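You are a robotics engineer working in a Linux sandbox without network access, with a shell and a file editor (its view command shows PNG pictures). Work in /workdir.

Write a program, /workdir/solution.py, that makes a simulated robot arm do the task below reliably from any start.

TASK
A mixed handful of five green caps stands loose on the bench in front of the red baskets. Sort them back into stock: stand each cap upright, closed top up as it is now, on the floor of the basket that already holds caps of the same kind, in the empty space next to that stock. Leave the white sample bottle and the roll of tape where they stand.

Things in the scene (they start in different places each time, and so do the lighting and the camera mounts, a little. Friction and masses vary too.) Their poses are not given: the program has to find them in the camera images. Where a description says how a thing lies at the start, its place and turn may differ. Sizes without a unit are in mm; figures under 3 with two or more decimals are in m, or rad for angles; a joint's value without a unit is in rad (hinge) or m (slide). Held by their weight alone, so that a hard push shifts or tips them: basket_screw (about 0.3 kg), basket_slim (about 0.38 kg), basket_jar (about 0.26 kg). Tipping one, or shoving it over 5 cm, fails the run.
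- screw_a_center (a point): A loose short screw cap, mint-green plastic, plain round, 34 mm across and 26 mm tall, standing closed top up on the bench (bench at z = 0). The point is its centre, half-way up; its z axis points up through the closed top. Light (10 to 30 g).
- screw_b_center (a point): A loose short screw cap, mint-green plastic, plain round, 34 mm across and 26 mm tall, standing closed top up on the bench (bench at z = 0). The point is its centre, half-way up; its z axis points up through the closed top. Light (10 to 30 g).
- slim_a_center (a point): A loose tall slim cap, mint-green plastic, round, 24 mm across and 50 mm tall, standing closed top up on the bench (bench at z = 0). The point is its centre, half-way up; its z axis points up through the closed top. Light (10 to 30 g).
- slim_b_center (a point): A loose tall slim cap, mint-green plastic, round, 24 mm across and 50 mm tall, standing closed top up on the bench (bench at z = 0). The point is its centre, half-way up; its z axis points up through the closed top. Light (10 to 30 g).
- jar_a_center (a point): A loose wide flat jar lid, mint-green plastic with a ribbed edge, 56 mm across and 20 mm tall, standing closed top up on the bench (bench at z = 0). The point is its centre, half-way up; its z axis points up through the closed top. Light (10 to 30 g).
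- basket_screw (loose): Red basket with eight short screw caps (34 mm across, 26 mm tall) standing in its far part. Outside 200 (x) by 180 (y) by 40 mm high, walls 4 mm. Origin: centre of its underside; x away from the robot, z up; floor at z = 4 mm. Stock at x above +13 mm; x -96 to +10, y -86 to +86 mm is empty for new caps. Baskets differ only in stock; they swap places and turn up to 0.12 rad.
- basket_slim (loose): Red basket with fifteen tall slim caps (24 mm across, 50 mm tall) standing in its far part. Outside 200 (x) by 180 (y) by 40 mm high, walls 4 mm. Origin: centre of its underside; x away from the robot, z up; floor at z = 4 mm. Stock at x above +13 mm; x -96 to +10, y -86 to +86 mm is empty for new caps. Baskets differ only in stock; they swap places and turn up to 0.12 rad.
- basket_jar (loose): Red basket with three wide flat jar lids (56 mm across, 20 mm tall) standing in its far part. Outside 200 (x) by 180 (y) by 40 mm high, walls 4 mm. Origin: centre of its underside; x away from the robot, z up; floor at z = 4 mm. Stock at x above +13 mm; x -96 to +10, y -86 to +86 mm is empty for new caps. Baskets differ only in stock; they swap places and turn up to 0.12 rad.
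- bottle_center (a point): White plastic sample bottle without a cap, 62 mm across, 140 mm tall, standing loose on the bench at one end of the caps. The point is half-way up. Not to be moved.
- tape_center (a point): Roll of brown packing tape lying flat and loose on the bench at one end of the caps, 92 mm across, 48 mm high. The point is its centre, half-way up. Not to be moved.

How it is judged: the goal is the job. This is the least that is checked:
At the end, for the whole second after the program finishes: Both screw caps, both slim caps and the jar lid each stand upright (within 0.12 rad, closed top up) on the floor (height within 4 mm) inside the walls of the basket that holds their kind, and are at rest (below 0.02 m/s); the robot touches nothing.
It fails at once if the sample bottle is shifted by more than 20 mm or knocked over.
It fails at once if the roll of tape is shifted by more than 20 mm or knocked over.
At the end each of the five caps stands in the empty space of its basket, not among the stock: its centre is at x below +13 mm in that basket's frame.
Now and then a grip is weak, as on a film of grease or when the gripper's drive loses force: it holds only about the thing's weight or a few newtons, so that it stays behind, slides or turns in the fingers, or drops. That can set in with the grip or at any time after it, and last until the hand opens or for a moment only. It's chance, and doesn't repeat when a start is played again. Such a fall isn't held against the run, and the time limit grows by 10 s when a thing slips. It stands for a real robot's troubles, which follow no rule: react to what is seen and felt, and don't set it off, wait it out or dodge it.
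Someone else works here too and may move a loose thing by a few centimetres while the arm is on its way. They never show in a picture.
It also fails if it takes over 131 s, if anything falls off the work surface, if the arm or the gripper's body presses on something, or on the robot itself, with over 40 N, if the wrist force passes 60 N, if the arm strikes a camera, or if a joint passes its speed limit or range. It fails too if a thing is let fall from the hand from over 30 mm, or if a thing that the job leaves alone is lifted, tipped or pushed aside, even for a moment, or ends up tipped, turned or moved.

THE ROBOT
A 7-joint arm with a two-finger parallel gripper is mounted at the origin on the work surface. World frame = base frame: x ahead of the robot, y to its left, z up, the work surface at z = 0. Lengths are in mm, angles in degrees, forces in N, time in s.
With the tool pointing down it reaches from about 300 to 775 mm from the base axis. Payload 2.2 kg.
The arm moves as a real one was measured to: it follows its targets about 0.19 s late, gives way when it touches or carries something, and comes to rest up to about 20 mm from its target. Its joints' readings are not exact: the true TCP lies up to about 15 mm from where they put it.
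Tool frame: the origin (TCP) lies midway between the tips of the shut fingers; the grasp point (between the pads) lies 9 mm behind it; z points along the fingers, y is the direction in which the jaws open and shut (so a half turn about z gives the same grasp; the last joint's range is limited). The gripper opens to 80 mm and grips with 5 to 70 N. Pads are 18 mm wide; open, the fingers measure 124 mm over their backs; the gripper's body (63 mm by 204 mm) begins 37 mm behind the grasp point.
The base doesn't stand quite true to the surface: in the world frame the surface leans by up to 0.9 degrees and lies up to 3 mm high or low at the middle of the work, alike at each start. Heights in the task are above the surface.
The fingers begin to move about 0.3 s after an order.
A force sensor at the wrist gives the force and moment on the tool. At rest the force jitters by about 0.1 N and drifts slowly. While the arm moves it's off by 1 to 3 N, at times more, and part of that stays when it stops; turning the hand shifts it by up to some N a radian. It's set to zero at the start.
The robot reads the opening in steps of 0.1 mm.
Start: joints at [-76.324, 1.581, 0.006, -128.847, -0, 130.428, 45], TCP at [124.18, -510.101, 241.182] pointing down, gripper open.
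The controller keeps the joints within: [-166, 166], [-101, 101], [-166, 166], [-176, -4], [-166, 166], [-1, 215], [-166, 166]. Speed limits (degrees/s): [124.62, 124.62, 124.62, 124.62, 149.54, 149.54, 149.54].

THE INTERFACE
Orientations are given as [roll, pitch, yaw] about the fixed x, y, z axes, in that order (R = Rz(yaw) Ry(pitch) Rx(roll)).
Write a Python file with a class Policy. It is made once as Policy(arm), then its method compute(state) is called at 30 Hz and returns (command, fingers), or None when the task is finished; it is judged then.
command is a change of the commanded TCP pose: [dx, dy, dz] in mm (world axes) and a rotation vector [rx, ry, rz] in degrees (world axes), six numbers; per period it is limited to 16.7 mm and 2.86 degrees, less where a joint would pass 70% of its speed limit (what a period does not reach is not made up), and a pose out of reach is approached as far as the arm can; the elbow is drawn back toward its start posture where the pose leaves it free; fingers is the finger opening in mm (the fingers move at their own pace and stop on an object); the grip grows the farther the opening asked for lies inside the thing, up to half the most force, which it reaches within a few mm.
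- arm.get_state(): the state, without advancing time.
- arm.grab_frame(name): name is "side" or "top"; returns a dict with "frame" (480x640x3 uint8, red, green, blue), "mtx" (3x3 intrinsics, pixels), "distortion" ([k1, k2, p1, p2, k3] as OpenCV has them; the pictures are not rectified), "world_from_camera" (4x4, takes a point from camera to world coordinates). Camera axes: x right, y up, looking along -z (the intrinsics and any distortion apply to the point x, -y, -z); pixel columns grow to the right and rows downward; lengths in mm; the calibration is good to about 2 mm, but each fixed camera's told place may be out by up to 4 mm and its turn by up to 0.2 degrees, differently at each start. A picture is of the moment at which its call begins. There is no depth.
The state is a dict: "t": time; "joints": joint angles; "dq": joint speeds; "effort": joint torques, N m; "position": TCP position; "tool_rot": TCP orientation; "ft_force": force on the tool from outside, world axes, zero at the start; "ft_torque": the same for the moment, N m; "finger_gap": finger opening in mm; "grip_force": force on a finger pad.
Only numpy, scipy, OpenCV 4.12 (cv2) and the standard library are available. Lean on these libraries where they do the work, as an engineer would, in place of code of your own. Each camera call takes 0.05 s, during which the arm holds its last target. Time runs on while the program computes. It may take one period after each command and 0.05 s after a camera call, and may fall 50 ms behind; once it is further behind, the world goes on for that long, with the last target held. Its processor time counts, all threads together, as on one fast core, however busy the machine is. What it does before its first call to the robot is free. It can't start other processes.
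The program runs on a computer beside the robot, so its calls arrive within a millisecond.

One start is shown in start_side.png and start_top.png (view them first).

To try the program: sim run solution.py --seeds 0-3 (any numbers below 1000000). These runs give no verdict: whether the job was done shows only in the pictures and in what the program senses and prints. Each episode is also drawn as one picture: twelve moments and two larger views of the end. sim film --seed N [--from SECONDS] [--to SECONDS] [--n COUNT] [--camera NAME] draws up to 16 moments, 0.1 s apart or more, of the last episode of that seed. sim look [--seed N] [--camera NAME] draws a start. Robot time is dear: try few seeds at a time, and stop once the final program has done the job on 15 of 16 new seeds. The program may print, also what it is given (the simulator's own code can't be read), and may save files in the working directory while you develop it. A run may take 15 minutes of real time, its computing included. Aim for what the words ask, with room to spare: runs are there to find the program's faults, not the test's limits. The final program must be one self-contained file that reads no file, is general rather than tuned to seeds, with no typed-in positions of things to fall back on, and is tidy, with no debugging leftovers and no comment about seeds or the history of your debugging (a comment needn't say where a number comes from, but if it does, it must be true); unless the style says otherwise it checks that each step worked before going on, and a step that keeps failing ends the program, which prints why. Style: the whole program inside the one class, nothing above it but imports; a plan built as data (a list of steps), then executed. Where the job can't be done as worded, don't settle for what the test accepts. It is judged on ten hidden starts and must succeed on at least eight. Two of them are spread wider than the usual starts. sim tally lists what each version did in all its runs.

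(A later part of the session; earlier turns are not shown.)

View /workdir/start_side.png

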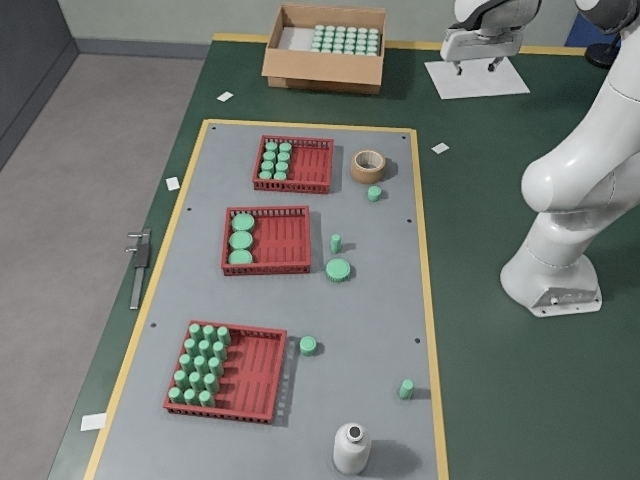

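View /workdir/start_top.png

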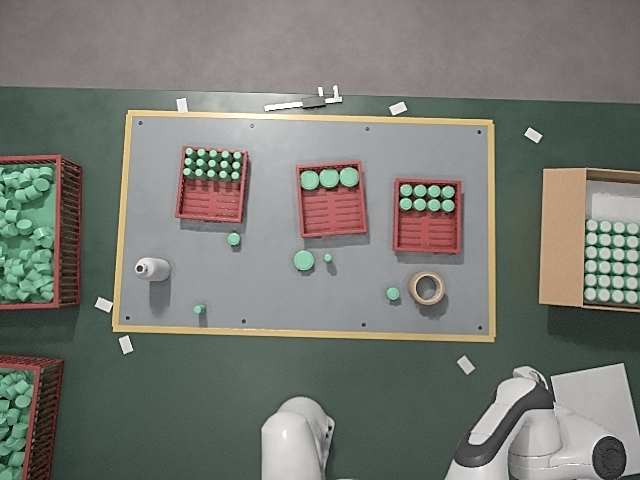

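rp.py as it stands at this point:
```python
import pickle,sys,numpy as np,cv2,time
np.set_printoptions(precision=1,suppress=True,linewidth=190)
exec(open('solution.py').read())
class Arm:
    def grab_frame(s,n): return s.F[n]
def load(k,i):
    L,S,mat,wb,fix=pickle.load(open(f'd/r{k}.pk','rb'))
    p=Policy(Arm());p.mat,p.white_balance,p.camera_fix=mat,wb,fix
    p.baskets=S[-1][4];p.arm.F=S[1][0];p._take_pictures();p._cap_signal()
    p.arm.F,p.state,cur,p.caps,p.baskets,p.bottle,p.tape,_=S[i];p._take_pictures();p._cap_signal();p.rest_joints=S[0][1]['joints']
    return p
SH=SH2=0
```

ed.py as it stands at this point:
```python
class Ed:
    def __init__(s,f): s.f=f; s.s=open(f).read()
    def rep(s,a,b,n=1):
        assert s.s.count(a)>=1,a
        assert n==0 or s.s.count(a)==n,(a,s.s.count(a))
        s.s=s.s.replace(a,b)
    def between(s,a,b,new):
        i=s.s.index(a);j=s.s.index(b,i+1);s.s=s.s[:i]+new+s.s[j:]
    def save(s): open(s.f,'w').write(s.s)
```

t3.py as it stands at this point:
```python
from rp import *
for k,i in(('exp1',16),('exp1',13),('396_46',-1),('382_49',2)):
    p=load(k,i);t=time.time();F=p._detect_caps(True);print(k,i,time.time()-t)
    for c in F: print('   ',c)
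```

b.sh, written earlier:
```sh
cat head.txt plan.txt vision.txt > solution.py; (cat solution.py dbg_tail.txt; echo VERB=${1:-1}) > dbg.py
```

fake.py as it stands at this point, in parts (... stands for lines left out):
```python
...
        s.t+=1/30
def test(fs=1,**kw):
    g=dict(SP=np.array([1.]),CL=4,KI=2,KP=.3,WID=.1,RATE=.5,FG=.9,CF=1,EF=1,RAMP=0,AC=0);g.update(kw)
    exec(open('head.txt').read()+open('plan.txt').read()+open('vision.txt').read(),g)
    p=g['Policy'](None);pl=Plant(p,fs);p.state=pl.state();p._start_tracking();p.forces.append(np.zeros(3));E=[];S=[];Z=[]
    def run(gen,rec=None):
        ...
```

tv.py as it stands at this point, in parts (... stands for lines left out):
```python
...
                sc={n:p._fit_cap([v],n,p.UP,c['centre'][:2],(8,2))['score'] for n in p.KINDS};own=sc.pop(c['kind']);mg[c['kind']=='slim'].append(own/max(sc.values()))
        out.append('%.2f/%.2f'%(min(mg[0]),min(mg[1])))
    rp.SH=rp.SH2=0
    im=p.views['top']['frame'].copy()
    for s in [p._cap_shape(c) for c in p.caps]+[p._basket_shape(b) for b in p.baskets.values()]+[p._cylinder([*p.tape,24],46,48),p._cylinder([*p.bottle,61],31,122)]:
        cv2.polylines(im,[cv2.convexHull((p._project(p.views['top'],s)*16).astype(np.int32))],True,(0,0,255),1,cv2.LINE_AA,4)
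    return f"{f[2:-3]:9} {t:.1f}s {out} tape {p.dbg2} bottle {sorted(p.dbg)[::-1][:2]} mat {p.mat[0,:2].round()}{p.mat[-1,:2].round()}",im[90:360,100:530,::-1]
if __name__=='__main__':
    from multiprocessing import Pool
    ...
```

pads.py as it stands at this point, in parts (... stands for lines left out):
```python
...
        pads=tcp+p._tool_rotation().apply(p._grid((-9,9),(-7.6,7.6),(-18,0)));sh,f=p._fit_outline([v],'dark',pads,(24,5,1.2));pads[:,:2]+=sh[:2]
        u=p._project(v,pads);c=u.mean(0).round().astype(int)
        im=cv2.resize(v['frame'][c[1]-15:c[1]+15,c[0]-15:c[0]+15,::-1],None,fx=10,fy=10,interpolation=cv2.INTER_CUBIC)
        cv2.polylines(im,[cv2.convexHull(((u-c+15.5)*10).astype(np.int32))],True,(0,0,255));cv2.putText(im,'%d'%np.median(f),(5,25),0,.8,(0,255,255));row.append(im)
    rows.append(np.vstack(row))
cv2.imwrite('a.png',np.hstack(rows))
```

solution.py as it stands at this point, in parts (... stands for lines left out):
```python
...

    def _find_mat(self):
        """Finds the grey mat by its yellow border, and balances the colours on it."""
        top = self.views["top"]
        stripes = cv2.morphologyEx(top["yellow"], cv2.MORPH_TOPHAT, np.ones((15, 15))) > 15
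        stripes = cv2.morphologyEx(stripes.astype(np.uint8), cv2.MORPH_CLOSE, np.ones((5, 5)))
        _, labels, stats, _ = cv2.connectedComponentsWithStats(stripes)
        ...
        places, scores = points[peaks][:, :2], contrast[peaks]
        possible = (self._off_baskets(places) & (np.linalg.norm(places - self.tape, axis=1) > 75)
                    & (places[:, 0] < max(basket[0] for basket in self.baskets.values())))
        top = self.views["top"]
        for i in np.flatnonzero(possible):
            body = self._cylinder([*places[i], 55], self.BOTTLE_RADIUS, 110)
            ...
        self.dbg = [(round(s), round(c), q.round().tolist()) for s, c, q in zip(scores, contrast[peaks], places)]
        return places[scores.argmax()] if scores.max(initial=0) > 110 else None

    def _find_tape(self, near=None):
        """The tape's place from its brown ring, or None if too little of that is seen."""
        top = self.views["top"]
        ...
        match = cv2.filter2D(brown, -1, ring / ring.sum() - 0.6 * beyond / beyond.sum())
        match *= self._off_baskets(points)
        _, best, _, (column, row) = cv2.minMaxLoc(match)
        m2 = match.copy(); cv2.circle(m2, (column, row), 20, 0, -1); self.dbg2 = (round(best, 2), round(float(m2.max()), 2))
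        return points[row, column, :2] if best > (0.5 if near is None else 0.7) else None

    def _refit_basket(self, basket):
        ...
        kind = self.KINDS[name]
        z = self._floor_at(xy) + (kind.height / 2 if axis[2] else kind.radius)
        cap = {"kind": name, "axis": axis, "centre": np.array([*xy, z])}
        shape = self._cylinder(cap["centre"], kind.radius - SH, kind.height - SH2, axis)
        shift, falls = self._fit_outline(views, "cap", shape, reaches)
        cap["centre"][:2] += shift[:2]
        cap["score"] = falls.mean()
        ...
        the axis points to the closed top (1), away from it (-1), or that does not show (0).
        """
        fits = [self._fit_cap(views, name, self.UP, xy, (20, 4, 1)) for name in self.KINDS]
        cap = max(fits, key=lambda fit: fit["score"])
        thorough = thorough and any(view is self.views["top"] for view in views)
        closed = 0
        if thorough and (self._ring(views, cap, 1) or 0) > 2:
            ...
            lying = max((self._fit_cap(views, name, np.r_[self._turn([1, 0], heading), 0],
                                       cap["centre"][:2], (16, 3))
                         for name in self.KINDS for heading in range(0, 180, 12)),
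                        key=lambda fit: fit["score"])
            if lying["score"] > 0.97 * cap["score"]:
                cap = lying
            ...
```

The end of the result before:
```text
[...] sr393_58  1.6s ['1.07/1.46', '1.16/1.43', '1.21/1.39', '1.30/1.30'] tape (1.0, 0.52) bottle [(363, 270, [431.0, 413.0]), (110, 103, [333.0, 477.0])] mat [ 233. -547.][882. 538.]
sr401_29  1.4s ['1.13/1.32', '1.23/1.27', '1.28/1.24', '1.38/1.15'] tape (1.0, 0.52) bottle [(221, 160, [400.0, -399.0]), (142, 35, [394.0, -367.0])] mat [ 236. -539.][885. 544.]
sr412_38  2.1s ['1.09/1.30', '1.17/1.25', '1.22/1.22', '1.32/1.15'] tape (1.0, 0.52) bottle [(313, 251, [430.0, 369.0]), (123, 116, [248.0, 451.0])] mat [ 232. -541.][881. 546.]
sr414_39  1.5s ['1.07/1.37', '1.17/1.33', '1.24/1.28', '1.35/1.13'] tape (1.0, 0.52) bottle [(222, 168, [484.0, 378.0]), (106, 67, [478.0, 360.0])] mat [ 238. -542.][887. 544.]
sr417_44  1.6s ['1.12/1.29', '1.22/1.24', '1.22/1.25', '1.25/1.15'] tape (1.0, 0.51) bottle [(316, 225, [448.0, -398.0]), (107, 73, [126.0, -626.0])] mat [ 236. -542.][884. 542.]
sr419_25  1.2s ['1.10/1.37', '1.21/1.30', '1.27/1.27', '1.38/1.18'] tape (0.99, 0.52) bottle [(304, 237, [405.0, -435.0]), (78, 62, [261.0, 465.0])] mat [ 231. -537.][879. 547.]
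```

```bash
cd /workdir; python3 - <<'E'
from rp import *
F,st=pickle.load(open('d/s421743.pk','rb'));G=pickle.load(open('d/sr414_39.pk','rb'))[0]
cv2.imwrite('a.png',np.hstack([cv2.resize(x[:,:,::-1],None,fx=8,fy=8,interpolation=cv2.INTER_CUBIC) for x in(F['top']['frame'][285:365,90:170],G['top']['frame'][210:290,130:210],F['side']['frame'][400:480,360:440])]))
print(F['top']['frame'][320:336,110:128,1])
E
```

View /workdir/a.png

```text
[[242 243 216 251 250 240 239 239 234 230 228 226 225 225 226 232 212 152]
 [243 237 239 248 247 232 221 224 201 177 174 162 172 163 166 173 172 153]
 [244 233 243 234 230 215 170 151 147  97 141 135 155 149 149 155 164 157]
 [244 239 249 237 238 225 227 195 161 109 151 117 153 149 153 154 162 171]
 [246 251 249 255 255 237 250 223 196 150 140 141 145 155 154 159 163 168]
 [255 248 150 207 222 163 208 255 202 193 127 159 133 151 168 169 169 164]
 [255 149 239 240 239 244 201 241 237 227 145 145 127 151 168 172 170 167]
 [255 221 236 234 237 238 243 159 255 211 123 144 128 155 177 171 173 174]
 [240 225 232 232 234 237 242 171 255 209 109 135 131 169 179 173 174 191]
 [255 191 229 232 232 236 210 211 245 194  91 141 160 168 172 174 191 208]
 [255 201 216 207 209 214 187 255 205 147 123 160 184 178 183 200 226 228]
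 [253 255 227 214 220 208 255 207 175 148 191 212 206 193 197 208 226 203]
 [248 244 255 255 255 255 232 207 199 225 233 237 221 228 232 231 215 159]
 [247 248 246 237 238 237 231 243 249 242 240 237 233 240 237 221 179 158]
 [246 246 248 247 242 243 247 247 245 245 244 242 242 236 215 179 158 146]
 [246 246 247 247 250 240 240 237 239 236 236 234 225 209 178 169 148 131]]
```

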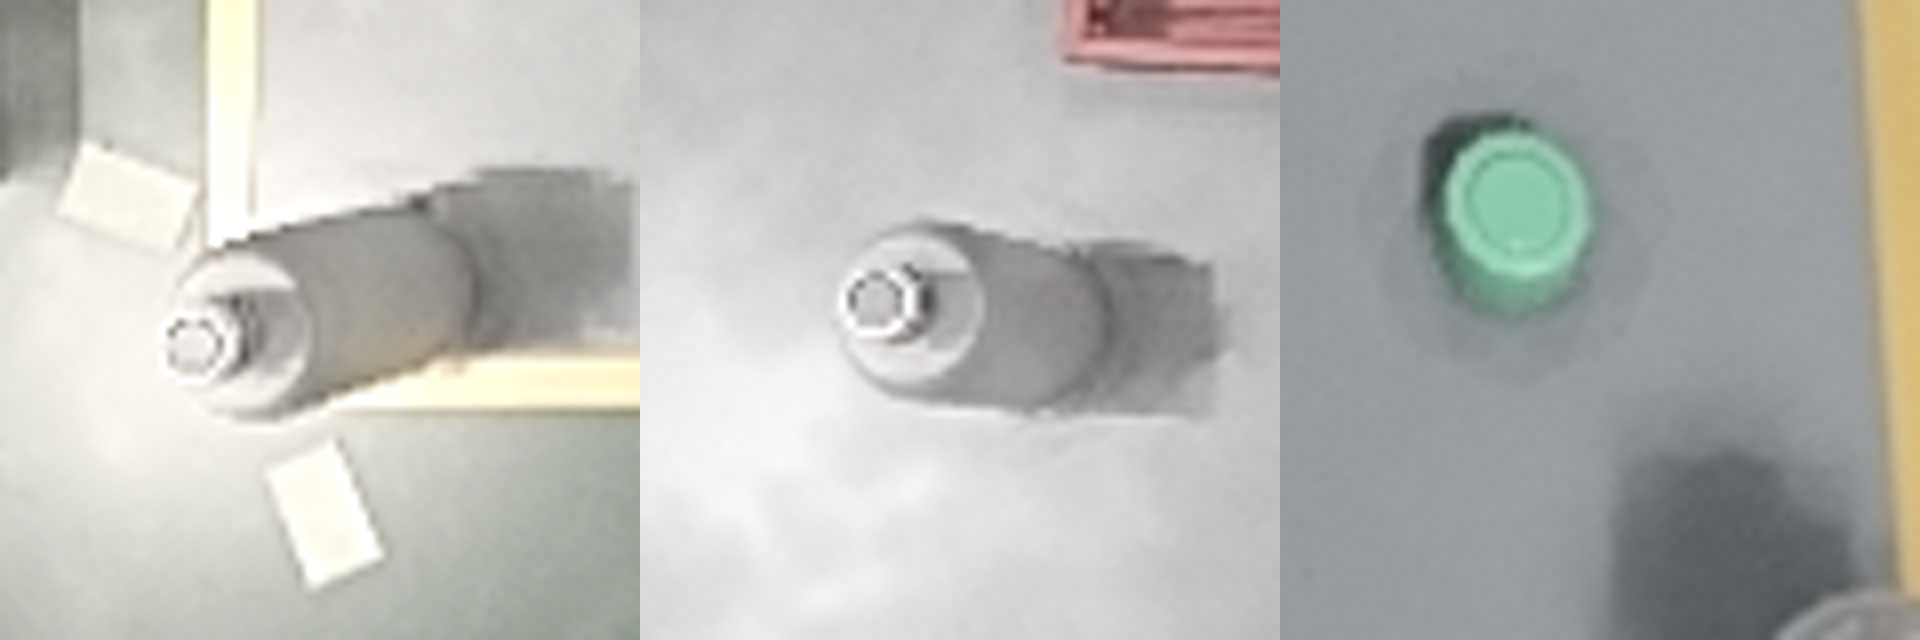

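```bash
cd /workdir; python3 - <<'E'
from ed import Ed
e=Ed('vision.txt')
e.between('''        top = self.views["top"]
        for i in np.flatnonzero(possible)''',"    def _find_tape",'''        top, places, scores = self.views["top"], places[possible], scores[possible]
        bodies = [self._cylinder([*place, 54], self.BOTTLE_RADIUS, 108) for place in places]
        for i, body in enumerate(bodies):
            outline, normals = self._outline(top, body, 28)
            falls = self._falls(top, "dark", outline[None], normals, 1.2)
            scores[i] += 6 * np.percentile(np.minimum(np.abs(falls), 25), 35)
        if scores.max(initial=0) > 175:
            return places[scores.argmax()]
        if near is not None or not bodies:
            return None
        # Glare can hide the mouth; the body is then a dark shape against the glare.
        fits = [self._fit_outline([top], "dark", body, (20, 5, 1.5)) for body in bodies]
        scores = np.array([np.percentile(falls, 30) for _, falls in fits])
        self.dbg = [(round(s), (q + f[0][:2]).round().tolist()) for s, q, f in zip(scores, places, fits)]
        best = scores.argmax()
        return places[best] + fits[best][0][:2] if scores[best] > 8 else None

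''')
e.rep("        m2 = match.copy(); cv2.circle(m2, (column, row), 20, 0, -1); self.dbg2 = (round(best, 2), round(float(m2.max()), 2))\n","")
e.rep("best > (0.5 if near is None else 0.7)","best > (0.6 if near is None else 0.85)")
e.rep('''        shape = self._cylinder(cap["centre"], kind.radius - SH, kind.height - SH2, axis)
''','''        # The cameras blur colour, so the green's steepest edge lies a little inside the cap's.
        shape = self._cylinder(cap["centre"], kind.radius - 2, kind.height - 2.5, axis)
''')
e.rep('''        cap = max(fits, key=lambda fit: fit["score"])
        thorough =''','''        known = min(self.caps, key=lambda cap: np.linalg.norm(cap["centre"][:2] - xy), default=None)
        expected = known and np.linalg.norm(known["centre"][:2] - xy) < 45 and known["kind"]

        def merit(fit):
            return fit["score"] * (1.15 if fit["kind"] == expected else 1)

        cap = max(fits, key=merit)
        thorough =''')
e.rep('''                        key=lambda fit: fit["score"])
            if lying["score"] > 0.97 * cap["score"]:''','''                        key=merit)
            if merit(lying) > 0.97 * merit(cap):''')
e.save()
e=Ed('tv.py')
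e.between("    import rp","    im=p.views",'''    found=p._detect_caps(True)
    rings=[p._ring([p.views['top']],c,1) or 0 for c in found if c['kind']!='slim']
    rooms=[round(p._choose_grip(c)['room']) for c in p.caps]
''')
e.between('    return f"{f[2:-3]:9}',",im[90",'''    return f"{f[2:-3]:9} n={len(found)} up={sum(c['axis'][2]>.9 for c in found)} sup {min(c['support'] for c in found):.0f} ring {min(rings):.1f} {min(rooms)} {sorted(getattr(p,'dbg',[]))[::-1][:5]}"''')
e.save()
E
sh b.sh 0; OMP_NUM_THREADS=1 python3 tv.py | paste - - ; python3 t3.py | cut -c1-200; sed -i "s/'%d'%np.median(f)/'%d %d'%(np.median(f),f.mean())/" pads.py; python3 pads.py 393_58 401_29 388_44 417_44 412_38 386_31
```

View /workdir/a.png

View /workdir/m0.png

View /workdir/m1.png

```text
s0        n=5 up=5 sup 30 ring 6.2 19 []	s1        n=5 up=5 sup 30 ring 7.6 25 []
s2        n=5 up=5 sup 25 ring 7.4 18 []	s3        n=5 up=5 sup 30 ring 7.1 16 []
s382586   n=5 up=5 sup 32 ring 5.8 19 []	s383688   n=5 up=5 sup 19 ring 2.5 19 []
s384771   n=5 up=5 sup 26 ring 5.4 26 []	s384994   n=5 up=5 sup 19 ring 6.1 26 []
s385251   n=5 up=5 sup 26 ring 4.8 26 []	s385548   n=5 up=5 sup 31 ring 9.1 23 []
s385581   n=5 up=5 sup 25 ring 7.9 15 []	s385675   n=5 up=5 sup 24 ring 5.3 16 []
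s386350   n=5 up=5 sup 27 ring 5.1 20 []	s387523   n=5 up=5 sup 26 ring 7.7 25 []
s388495   n=5 up=5 sup 27 ring 8.1 16 []	s389856   n=5 up=5 sup 26 ring 6.6 24 []
s390910   n=5 up=5 sup 25 ring 8.7 16 []	s391117   n=5 up=5 sup 23 ring 4.0 26 []
s392162   n=5 up=5 sup 31 ring 7.5 28 []	s392375   n=5 up=5 sup 30 ring 10.5 15 []
s394768   n=5 up=5 sup 26 ring 6.9 26 []	s395304   n=5 up=5 sup 29 ring 5.9 26 []
s395791   n=5 up=5 sup 24 ring 9.6 25 []	s395971   n=5 up=5 sup 30 ring 7.2 24 []
s396323   n=5 up=5 sup 29 ring 5.9 11 []	s396454   n=5 up=5 sup 26 ring 8.3 23 []
s396544   n=5 up=5 sup 25 ring 8.9 31 []	s397500   n=5 up=5 sup 31 ring 4.0 23 []
s397550   n=5 up=5 sup 30 ring 6.9 20 []	s4        n=5 up=5 sup 29 ring 9.3 16 []
s401791   n=5 up=5 sup 23 ring 6.2 19 []	s401936   n=5 up=5 sup 24 ring 6.2 20 []
s403501   n=5 up=5 sup 23 ring 7.1 25 []	s403729   n=5 up=5 sup 27 ring 5.1 16 []
s404331   n=5 up=5 sup 26 ring 6.2 24 []	s406134   n=5 up=5 sup 29 ring 7.4 14 []
s407208   n=5 up=5 sup 30 ring 7.9 26 []	s407303   n=5 up=5 sup 28 ring 9.3 14 []
s407638   n=5 up=5 sup 25 ring 7.1 23 []	s413496   n=5 up=5 sup 31 ring 7.6 16 []
s414683   n=5 up=5 sup 31 ring 6.0 26 []	s416790   n=5 up=5 sup 23 ring 7.3 26 []
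s417134   n=5 up=5 sup 22 ring 5.9 25 []	s418428   n=5 up=5 sup 27 ring 5.8 21 []
s418872   n=5 up=5 sup 21 ring 5.0 17 []	s418891   n=5 up=5 sup 19 ring 6.3 26 []
s419036   n=5 up=5 sup 30 ring 8.2 28 []	s419135   n=5 up=5 sup 22 ring 6.7 16 []
s419157   n=5 up=5 sup 26 ring 8.7 25 []	s420144   n=5 up=5 sup 29 ring 8.3 17 []
s421314   n=5 up=5 sup 28 ring 9.3 26 []	s421350   n=5 up=5 sup 23 ring 6.9 26 []
d/s421743.pk FAIL the bottle was not found 0 [(6, [451.0, -148.0]), (5, [451.0, -147.0]), (5, [451.0, -148.0])]	s5        n=5 up=5 sup 22 ring 8.2 22 []
s6        n=5 up=5 sup 22 ring 7.2 26 []	s7        n=5 up=5 sup 28 ring 7.5 24 []
sr386_31  n=5 up=5 sup 27 ring 7.3 27 []	sr388_44  n=5 up=5 sup 24 ring 5.6 26 []
sr393_58  n=5 up=5 sup 27 ring 6.5 22 []	sr401_29  n=5 up=5 sup 29 ring 7.0 21 []
sr412_38  n=5 up=5 sup 27 ring 5.2 19 []	sr414_39  n=5 up=5 sup 27 ring 7.0 16 []
sr417_44  n=5 up=5 sup 25 ring 7.1 16 []	sr419_25  n=5 up=5 sup 29 ring 6.7 20 []
exp1 16 1.2429172992706299
    {'kind': 'jar', 'axis': array([0., 0., 1.]), 'centre': array([ 486.2, -198.8,   10. ]), 'score': np.float32(33.258347), 'support': np.float32(32.4365), 'thorough': True, 'closed': np.float64(-1.0)
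    {'kind': 'screw', 'axis': array([0., 0., 1.]), 'centre': array([440.1, 217.3,  13. ]), 'score': np.float32(33.353798), 'support': np.float32(31.954296), 'thorough': True, 'closed': 1}
    {'kind': 'screw', 'axis': array([0.3, 1. , 0. ]), 'centre': array([334.6, -99.3,  17. ]), 'score': np.float32(30.840986), 'support': np.float32(28.799427), 'thorough': True, 'closed': np.float64(-
    {'kind': 'slim', 'axis': array([-0.1,  1. ,  0. ]), 'centre': array([ 433.2, -106.1,   12. ]), 'score': np.float32(31.26283), 'support': np.float32(29.70367), 'thorough': True, 'closed': 0}
    {'kind': 'slim', 'axis': array([0., 0., 1.]), 'centre': array([409.7, 107.6,  25. ]), 'score': np.float32(32.065754), 'support': np.float32(30.665007), 'thorough': True, 'closed': 0}
exp1 13 0.9760172367095947
    {'kind': 'screw', 'axis': array([0., 0., 1.]), 'centre': array([439.6, 217. ,  13. ]), 'score': np.float32(33.342766), 'support': np.float32(32.83156), 'thorough': True, 'closed': 1}
    {'kind': 'screw', 'axis': array([0.3, 1. , 0. ]), 'centre': array([333.9, -99.3,  17. ]), 'score': np.float32(31.153866), 'support': np.float32(29.16967), 'thorough': True, 'closed': np.float64(-1
    {'kind': 'slim', 'axis': array([-0.1,  1. ,  0. ]), 'centre': array([ 433.2, -105.6,   12. ]), 'score': np.float32(31.519436), 'support': np.float32(29.607327), 'thorough': True, 'closed': 0}
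    {'kind': 'jar', 'axis': array([0.7, 0.7, 0. ]), 'centre': array([ 486.7, -248.2,   28. ]), 'score': np.float32(30.381845), 'support': np.float32(28.5641), 'thorough': True, 'closed': 0}
    {'kind': 'slim', 'axis': array([0., 0., 1.]), 'centre': array([409.7, 107.6,  25. ]), 'score': np.float32(32.12763), 'support': np.float32(30.59073), 'thorough': True, 'closed': 0}
396_46 -1 0.638941764831543
    {'kind': 'jar', 'axis': array([0., 0., 1.]), 'centre': array([ 572.8, -297.9,   14. ]), 'score': np.float32(28.651327), 'support': np.float32(27.792301), 'thorough': True, 'closed': 1}
    {'kind': 'screw', 'axis': array([0., 0., 1.]), 'centre': array([654.5, 225.2,  17. ]), 'score': np.float32(28.888464), 'support': np.float32(27.78186), 'thorough': True, 'closed': 1}
    {'kind': 'screw', 'axis': array([0., 0., 1.]), 'centre': array([647.9, 166.1,  17. ]), 'score': np.float32(29.361118), 'support': np.float32(27.433372), 'thorough': True, 'closed': 1}
    {'kind': 'slim', 'axis': array([0., 0., 1.]), 'centre': array([676.4,   2.2,  29. ]), 'score': np.float32(27.640446), 'support': np.float32(27.110287), 'thorough': True, 'closed': 0}
    {'kind': 'slim', 'axis': array([0., 0., 1.]), 'centre': array([678.8, -67.5,  29. ]), 'score': np.float32(28.43794), 'support': np.float32(29.13129), 'thorough': True, 'closed': 0}
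382_49 2 0.5852375030517578
    {'kind': 'jar', 'axis': array([0., 0., 1.]), 'centre': array([410.7, 163. ,  10. ]), 'score': np.float32(26.630299), 'support': np.float32(24.623413), 'thorough': True, 'closed': 1}
    {'kind': 'screw', 'axis': array([0., 0., 1.]), 'centre': array([368.5, 261.3,  13. ]), 'score': np.float32(28.151474), 'support': np.float32(24.950092), 'thorough': True, 'closed': 1}
    {'kind': 'screw', 'axis': array([0., 0., 1.]), 'centre': array([ 489.8, -156.9,   13. ]), 'score': np.float32(22.413174), 'support': np.float32(22.077063), 'thorough': True, 'closed': 1}
    {'kind': 'slim', 'axis': array([0., 0., 1.]), 'centre': array([517.4, -50.1,  25. ]), 'score': np.float32(22.153093), 'support': np.float32(21.893703), 'thorough': True, 'closed': 0}
    {'kind': 'slim', 'axis': array([0., 0., 1.]), 'centre': array([512.7,   4.1,  25. ]), 'score': np.float32(20.91017), 'support': np.float32(19.599548), 'thorough': True, 'closed': 0}
```

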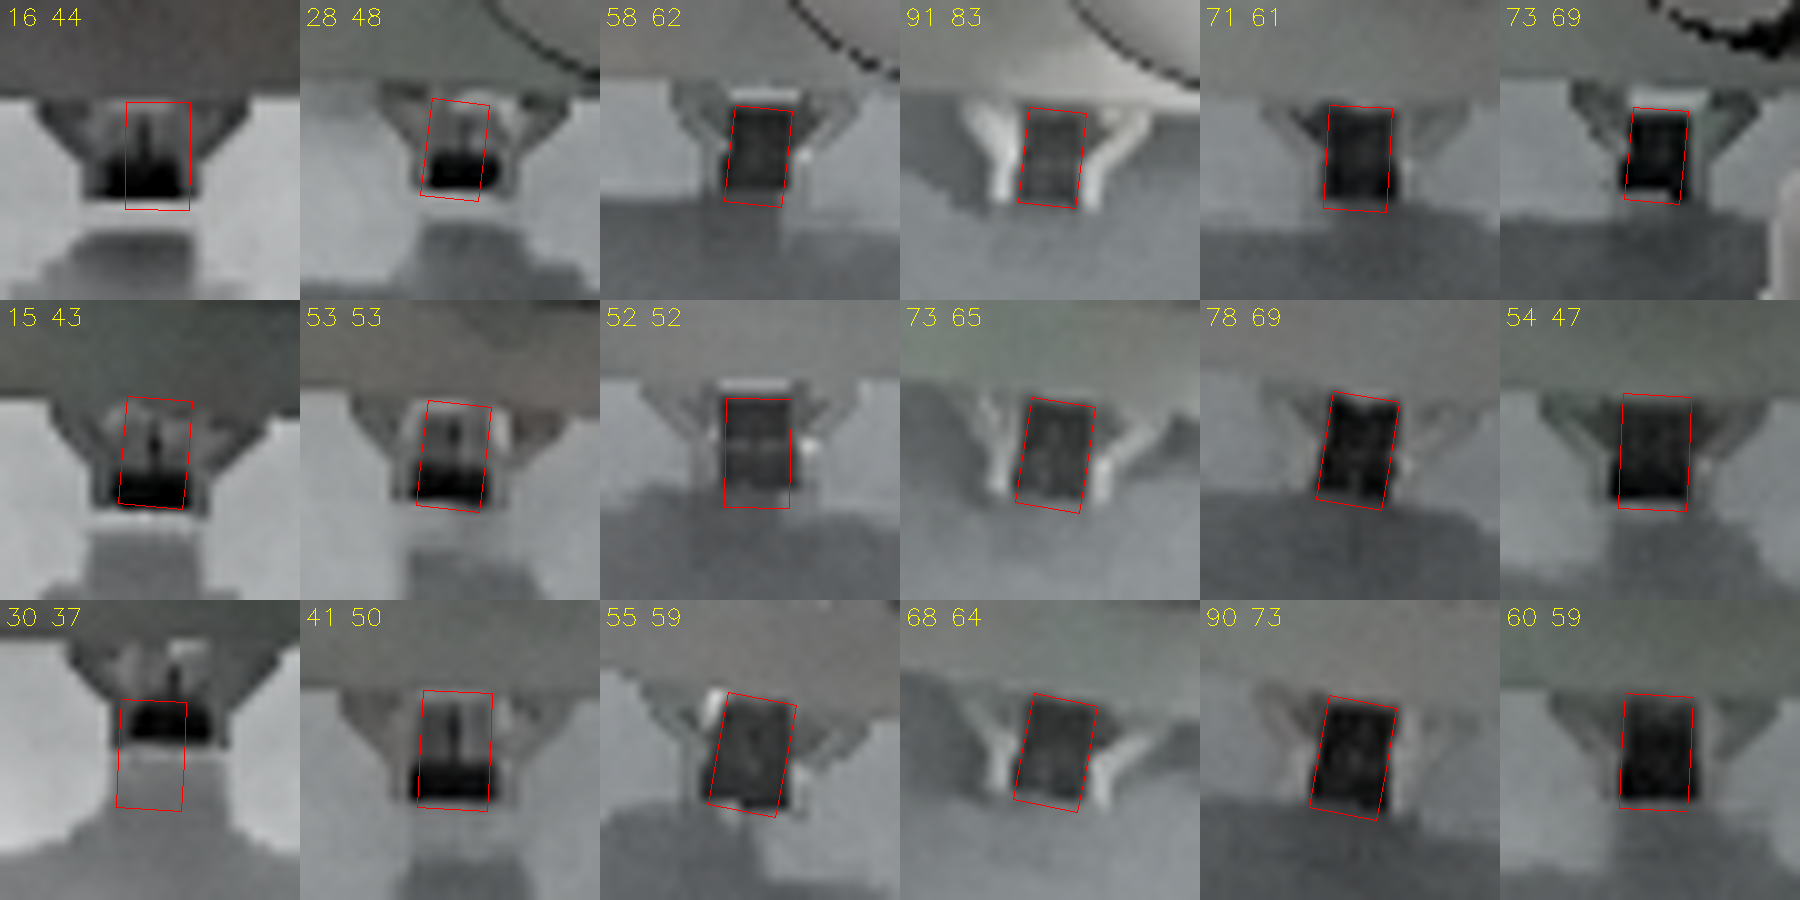

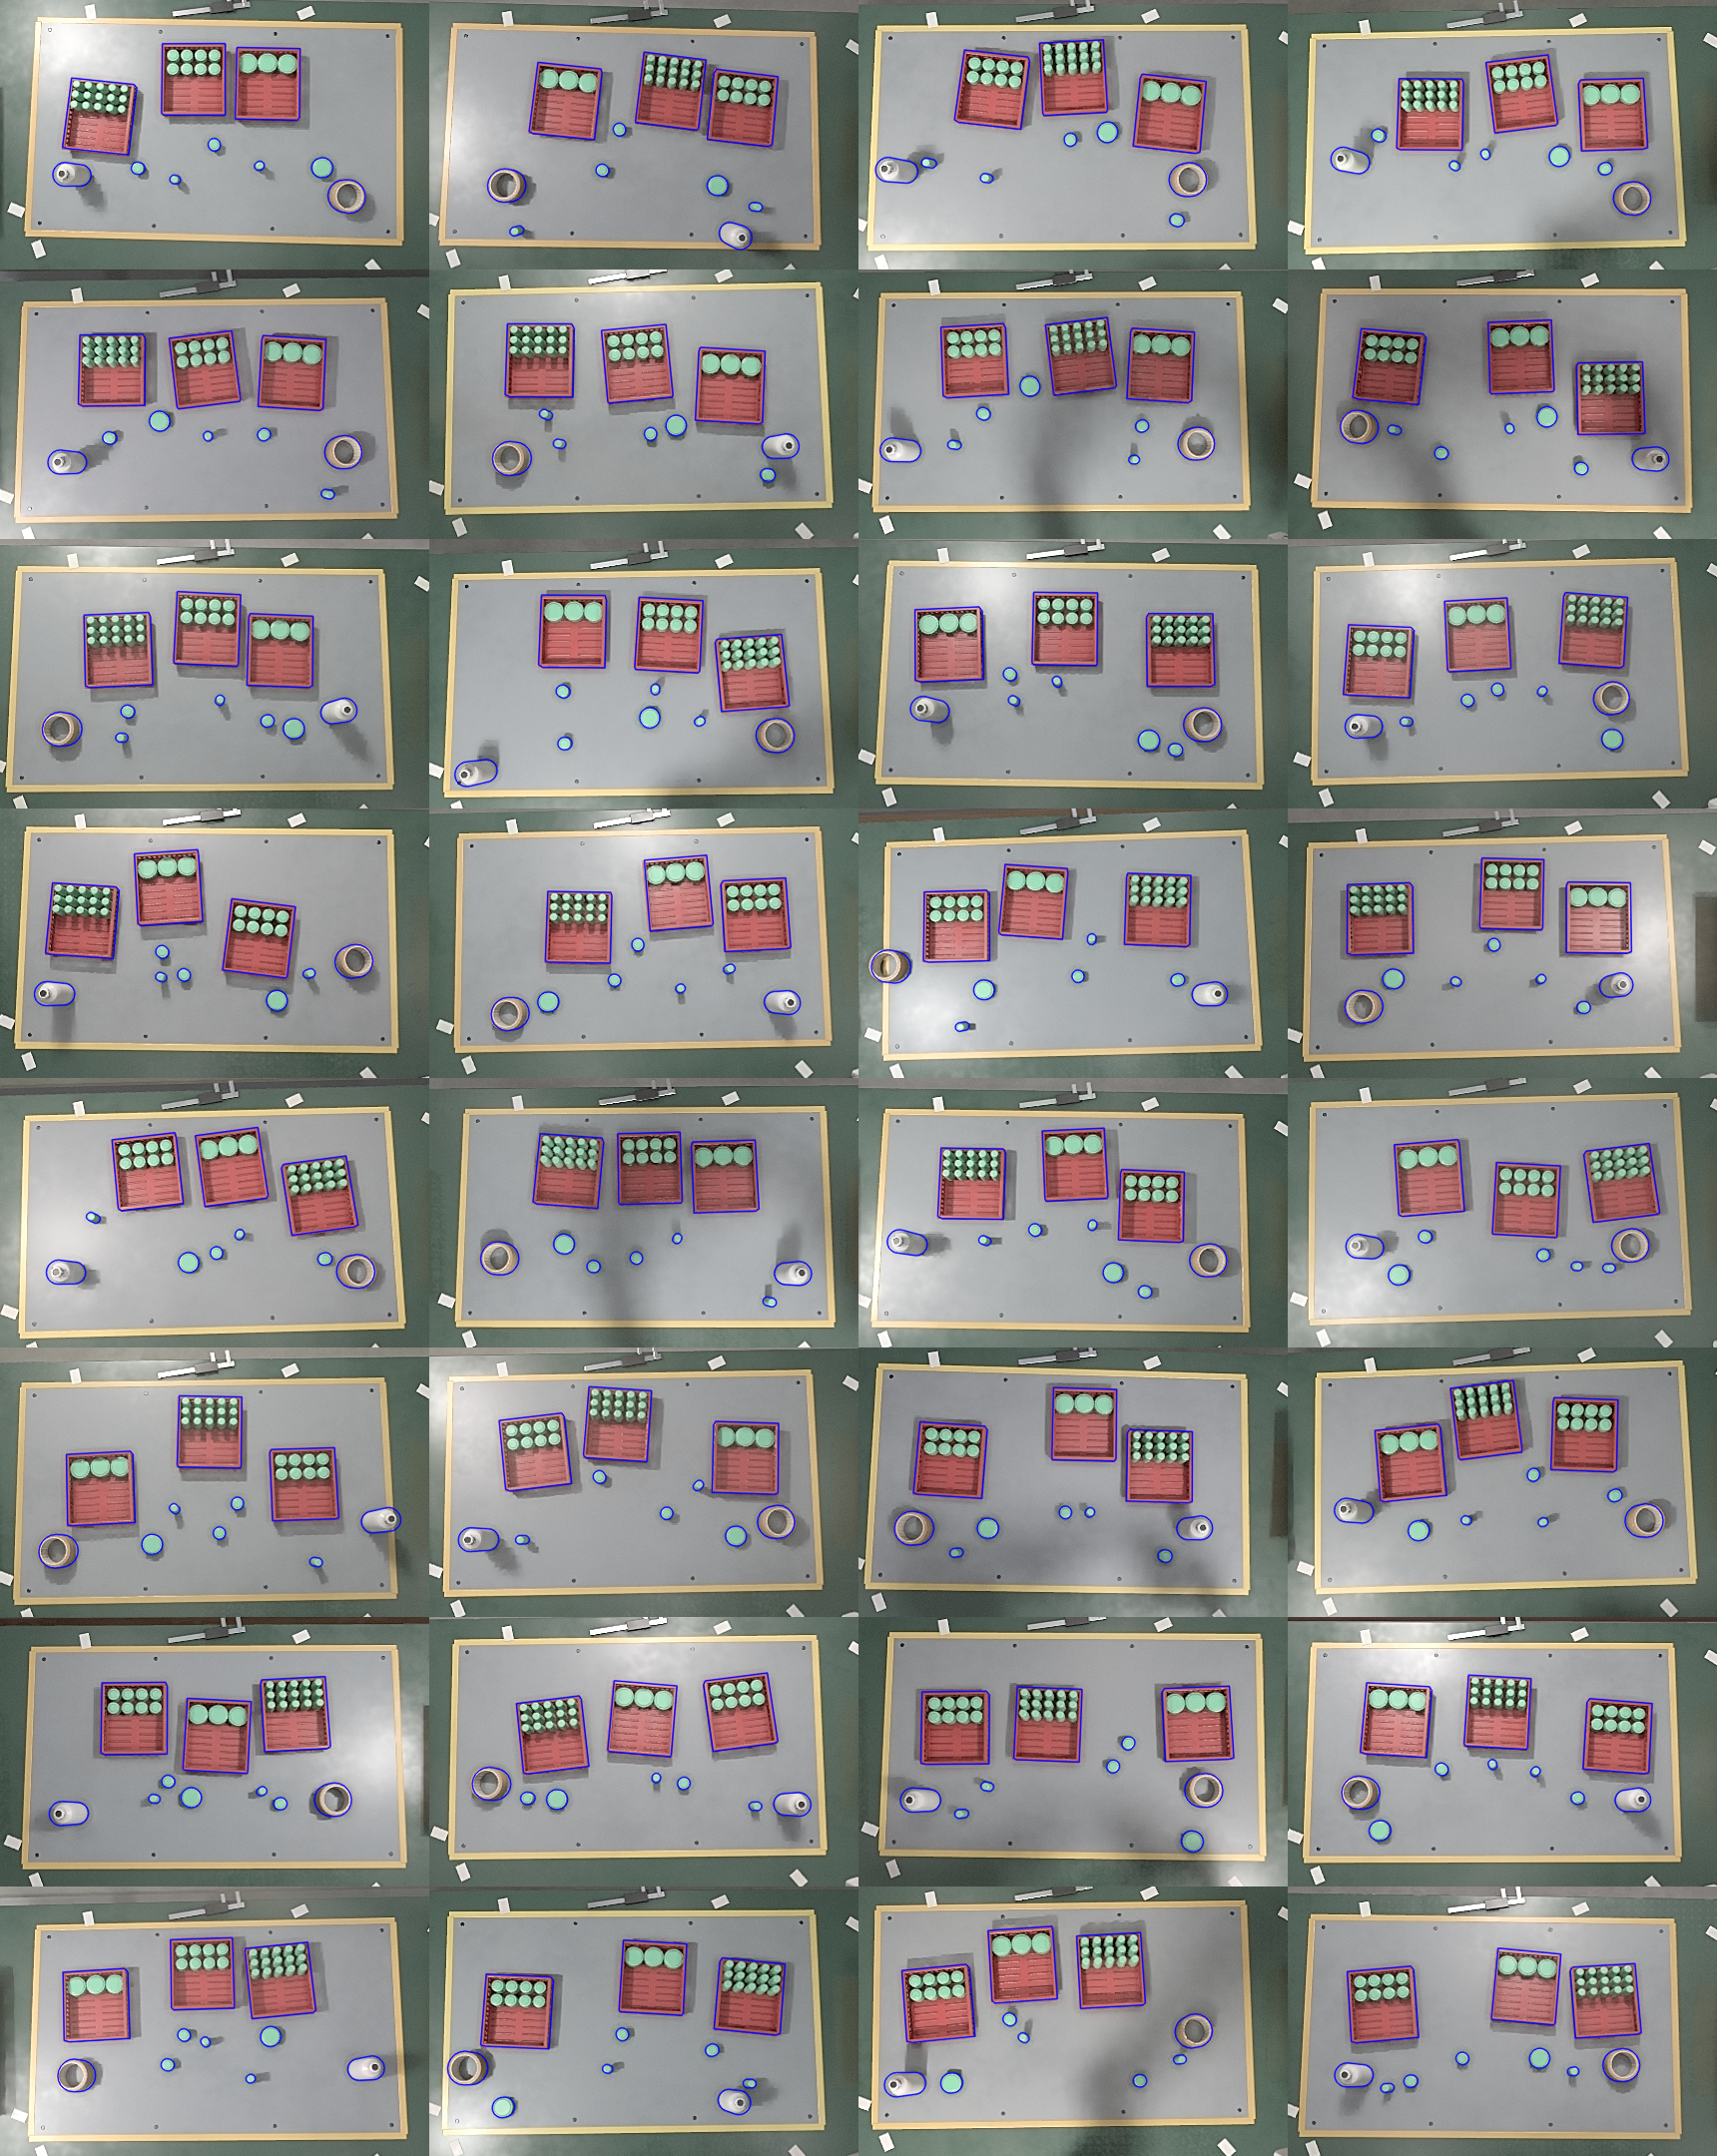

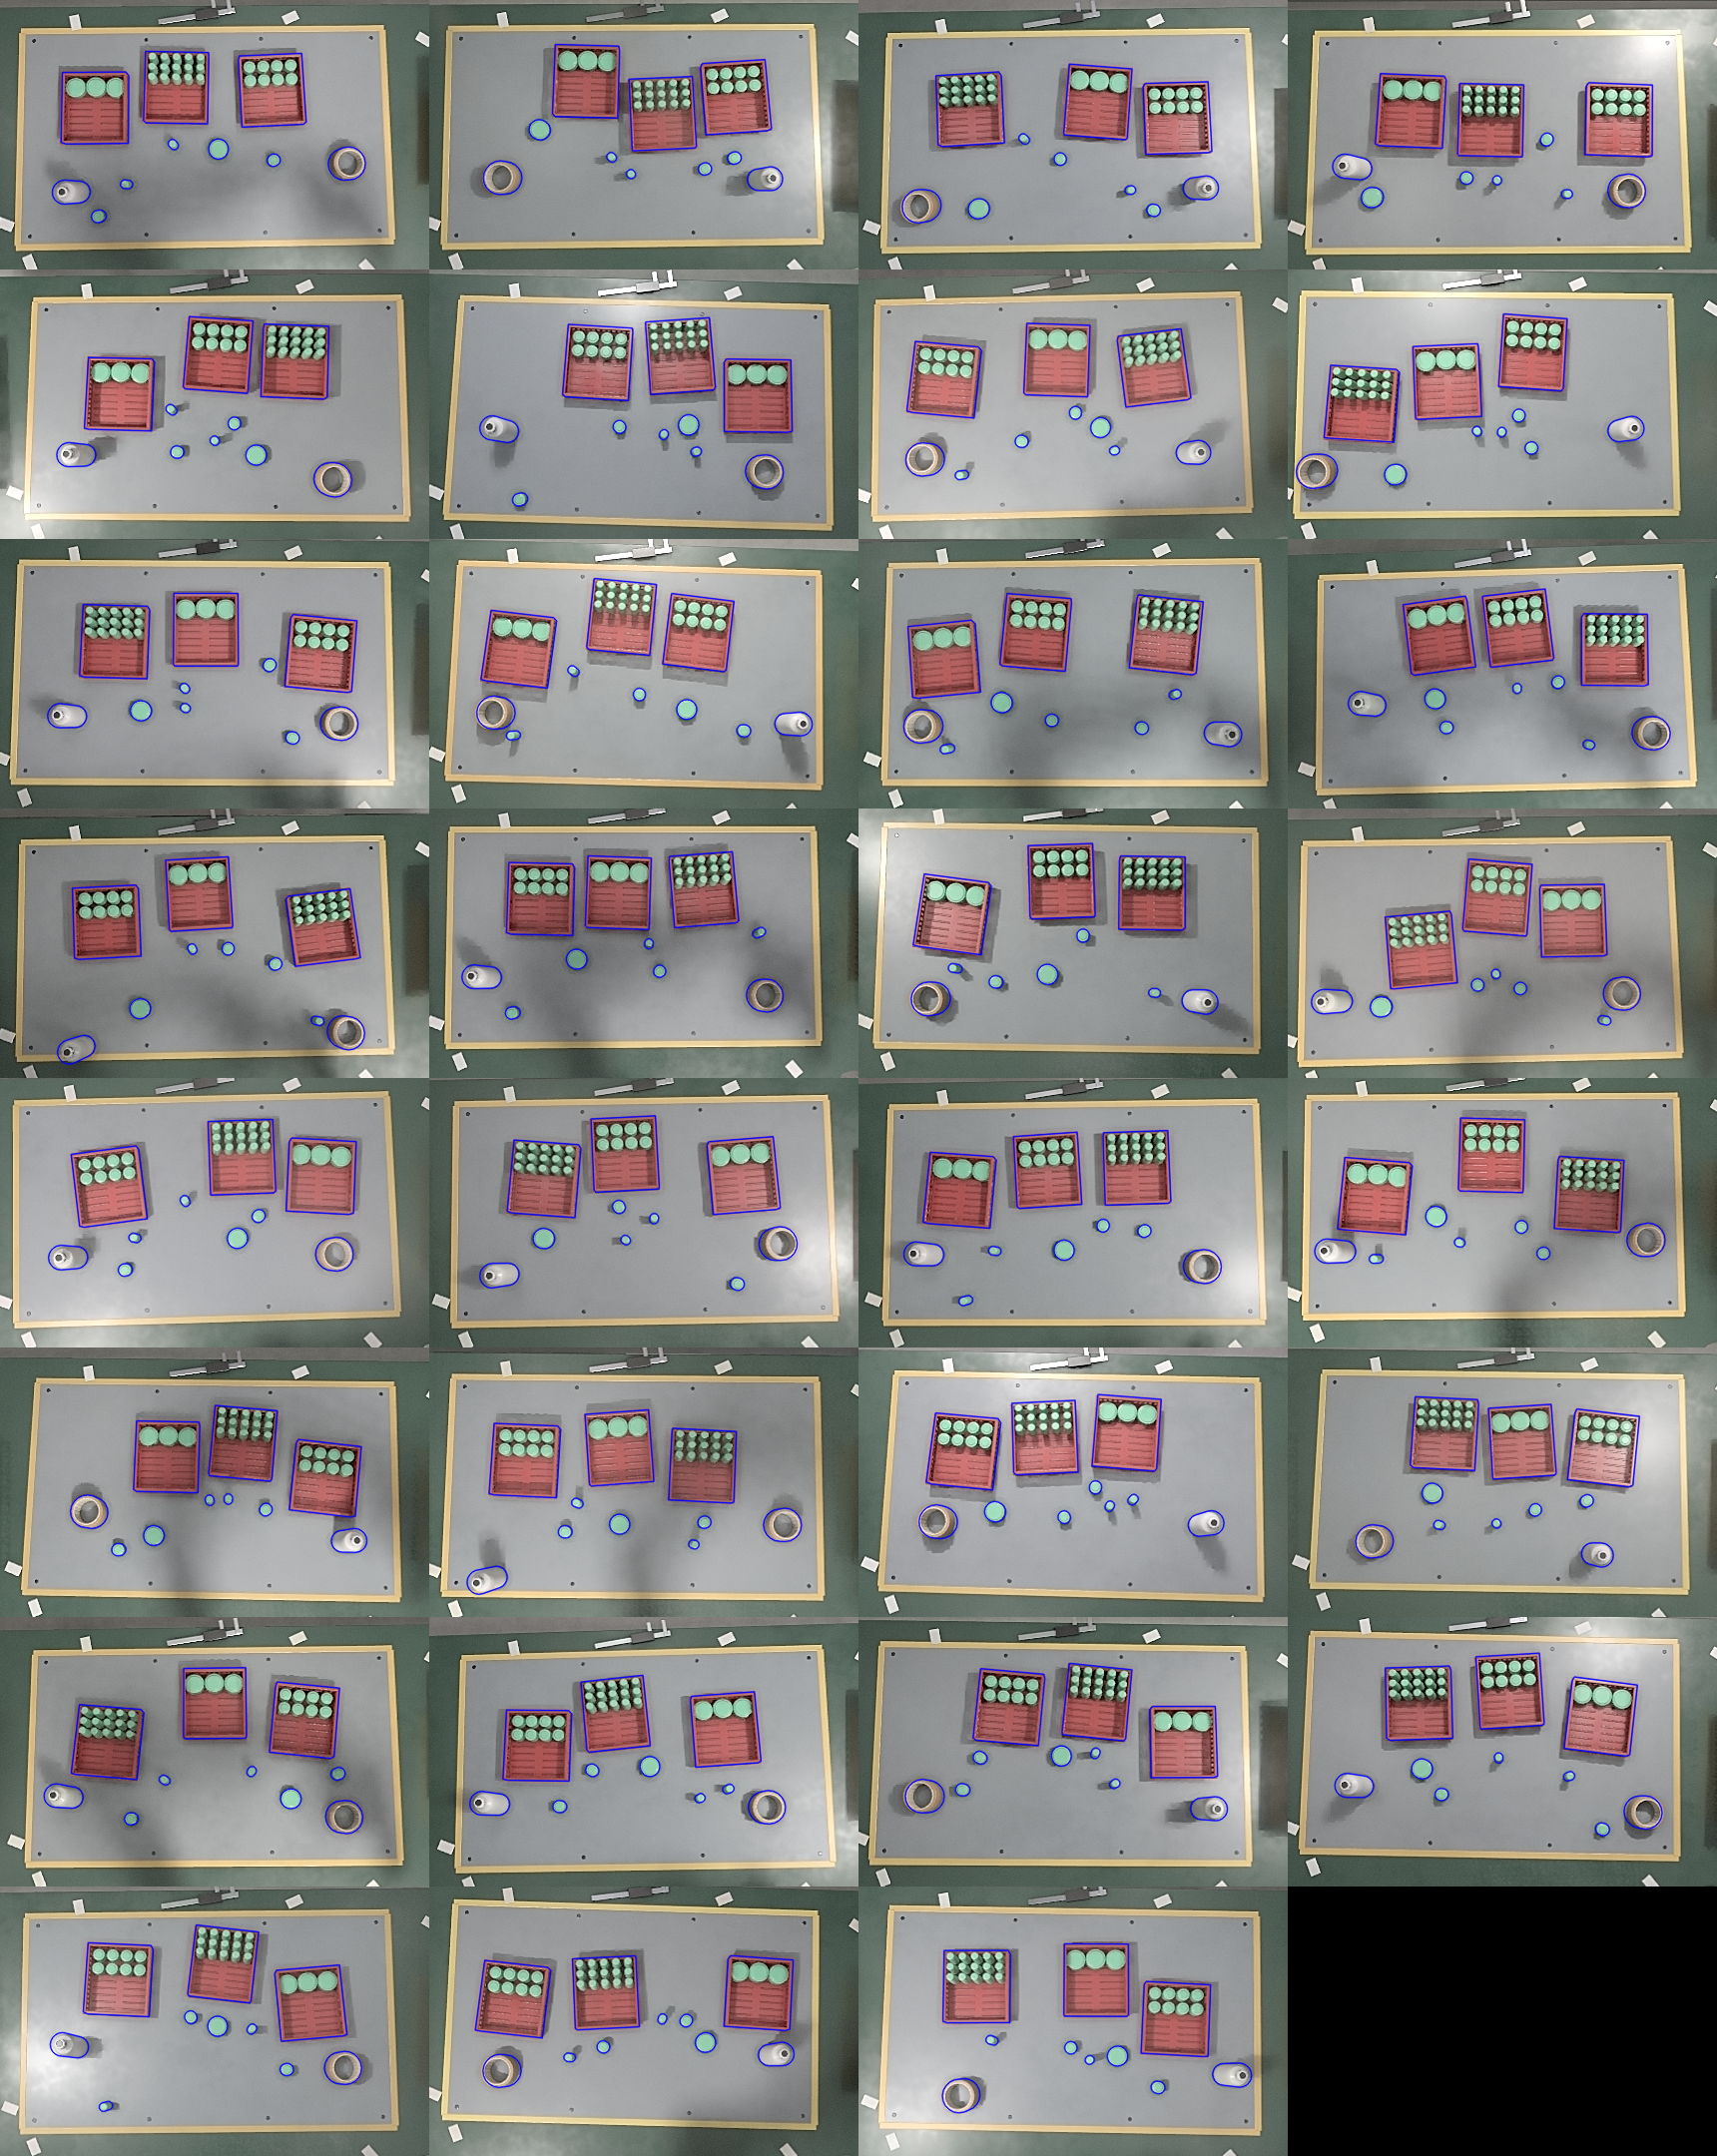

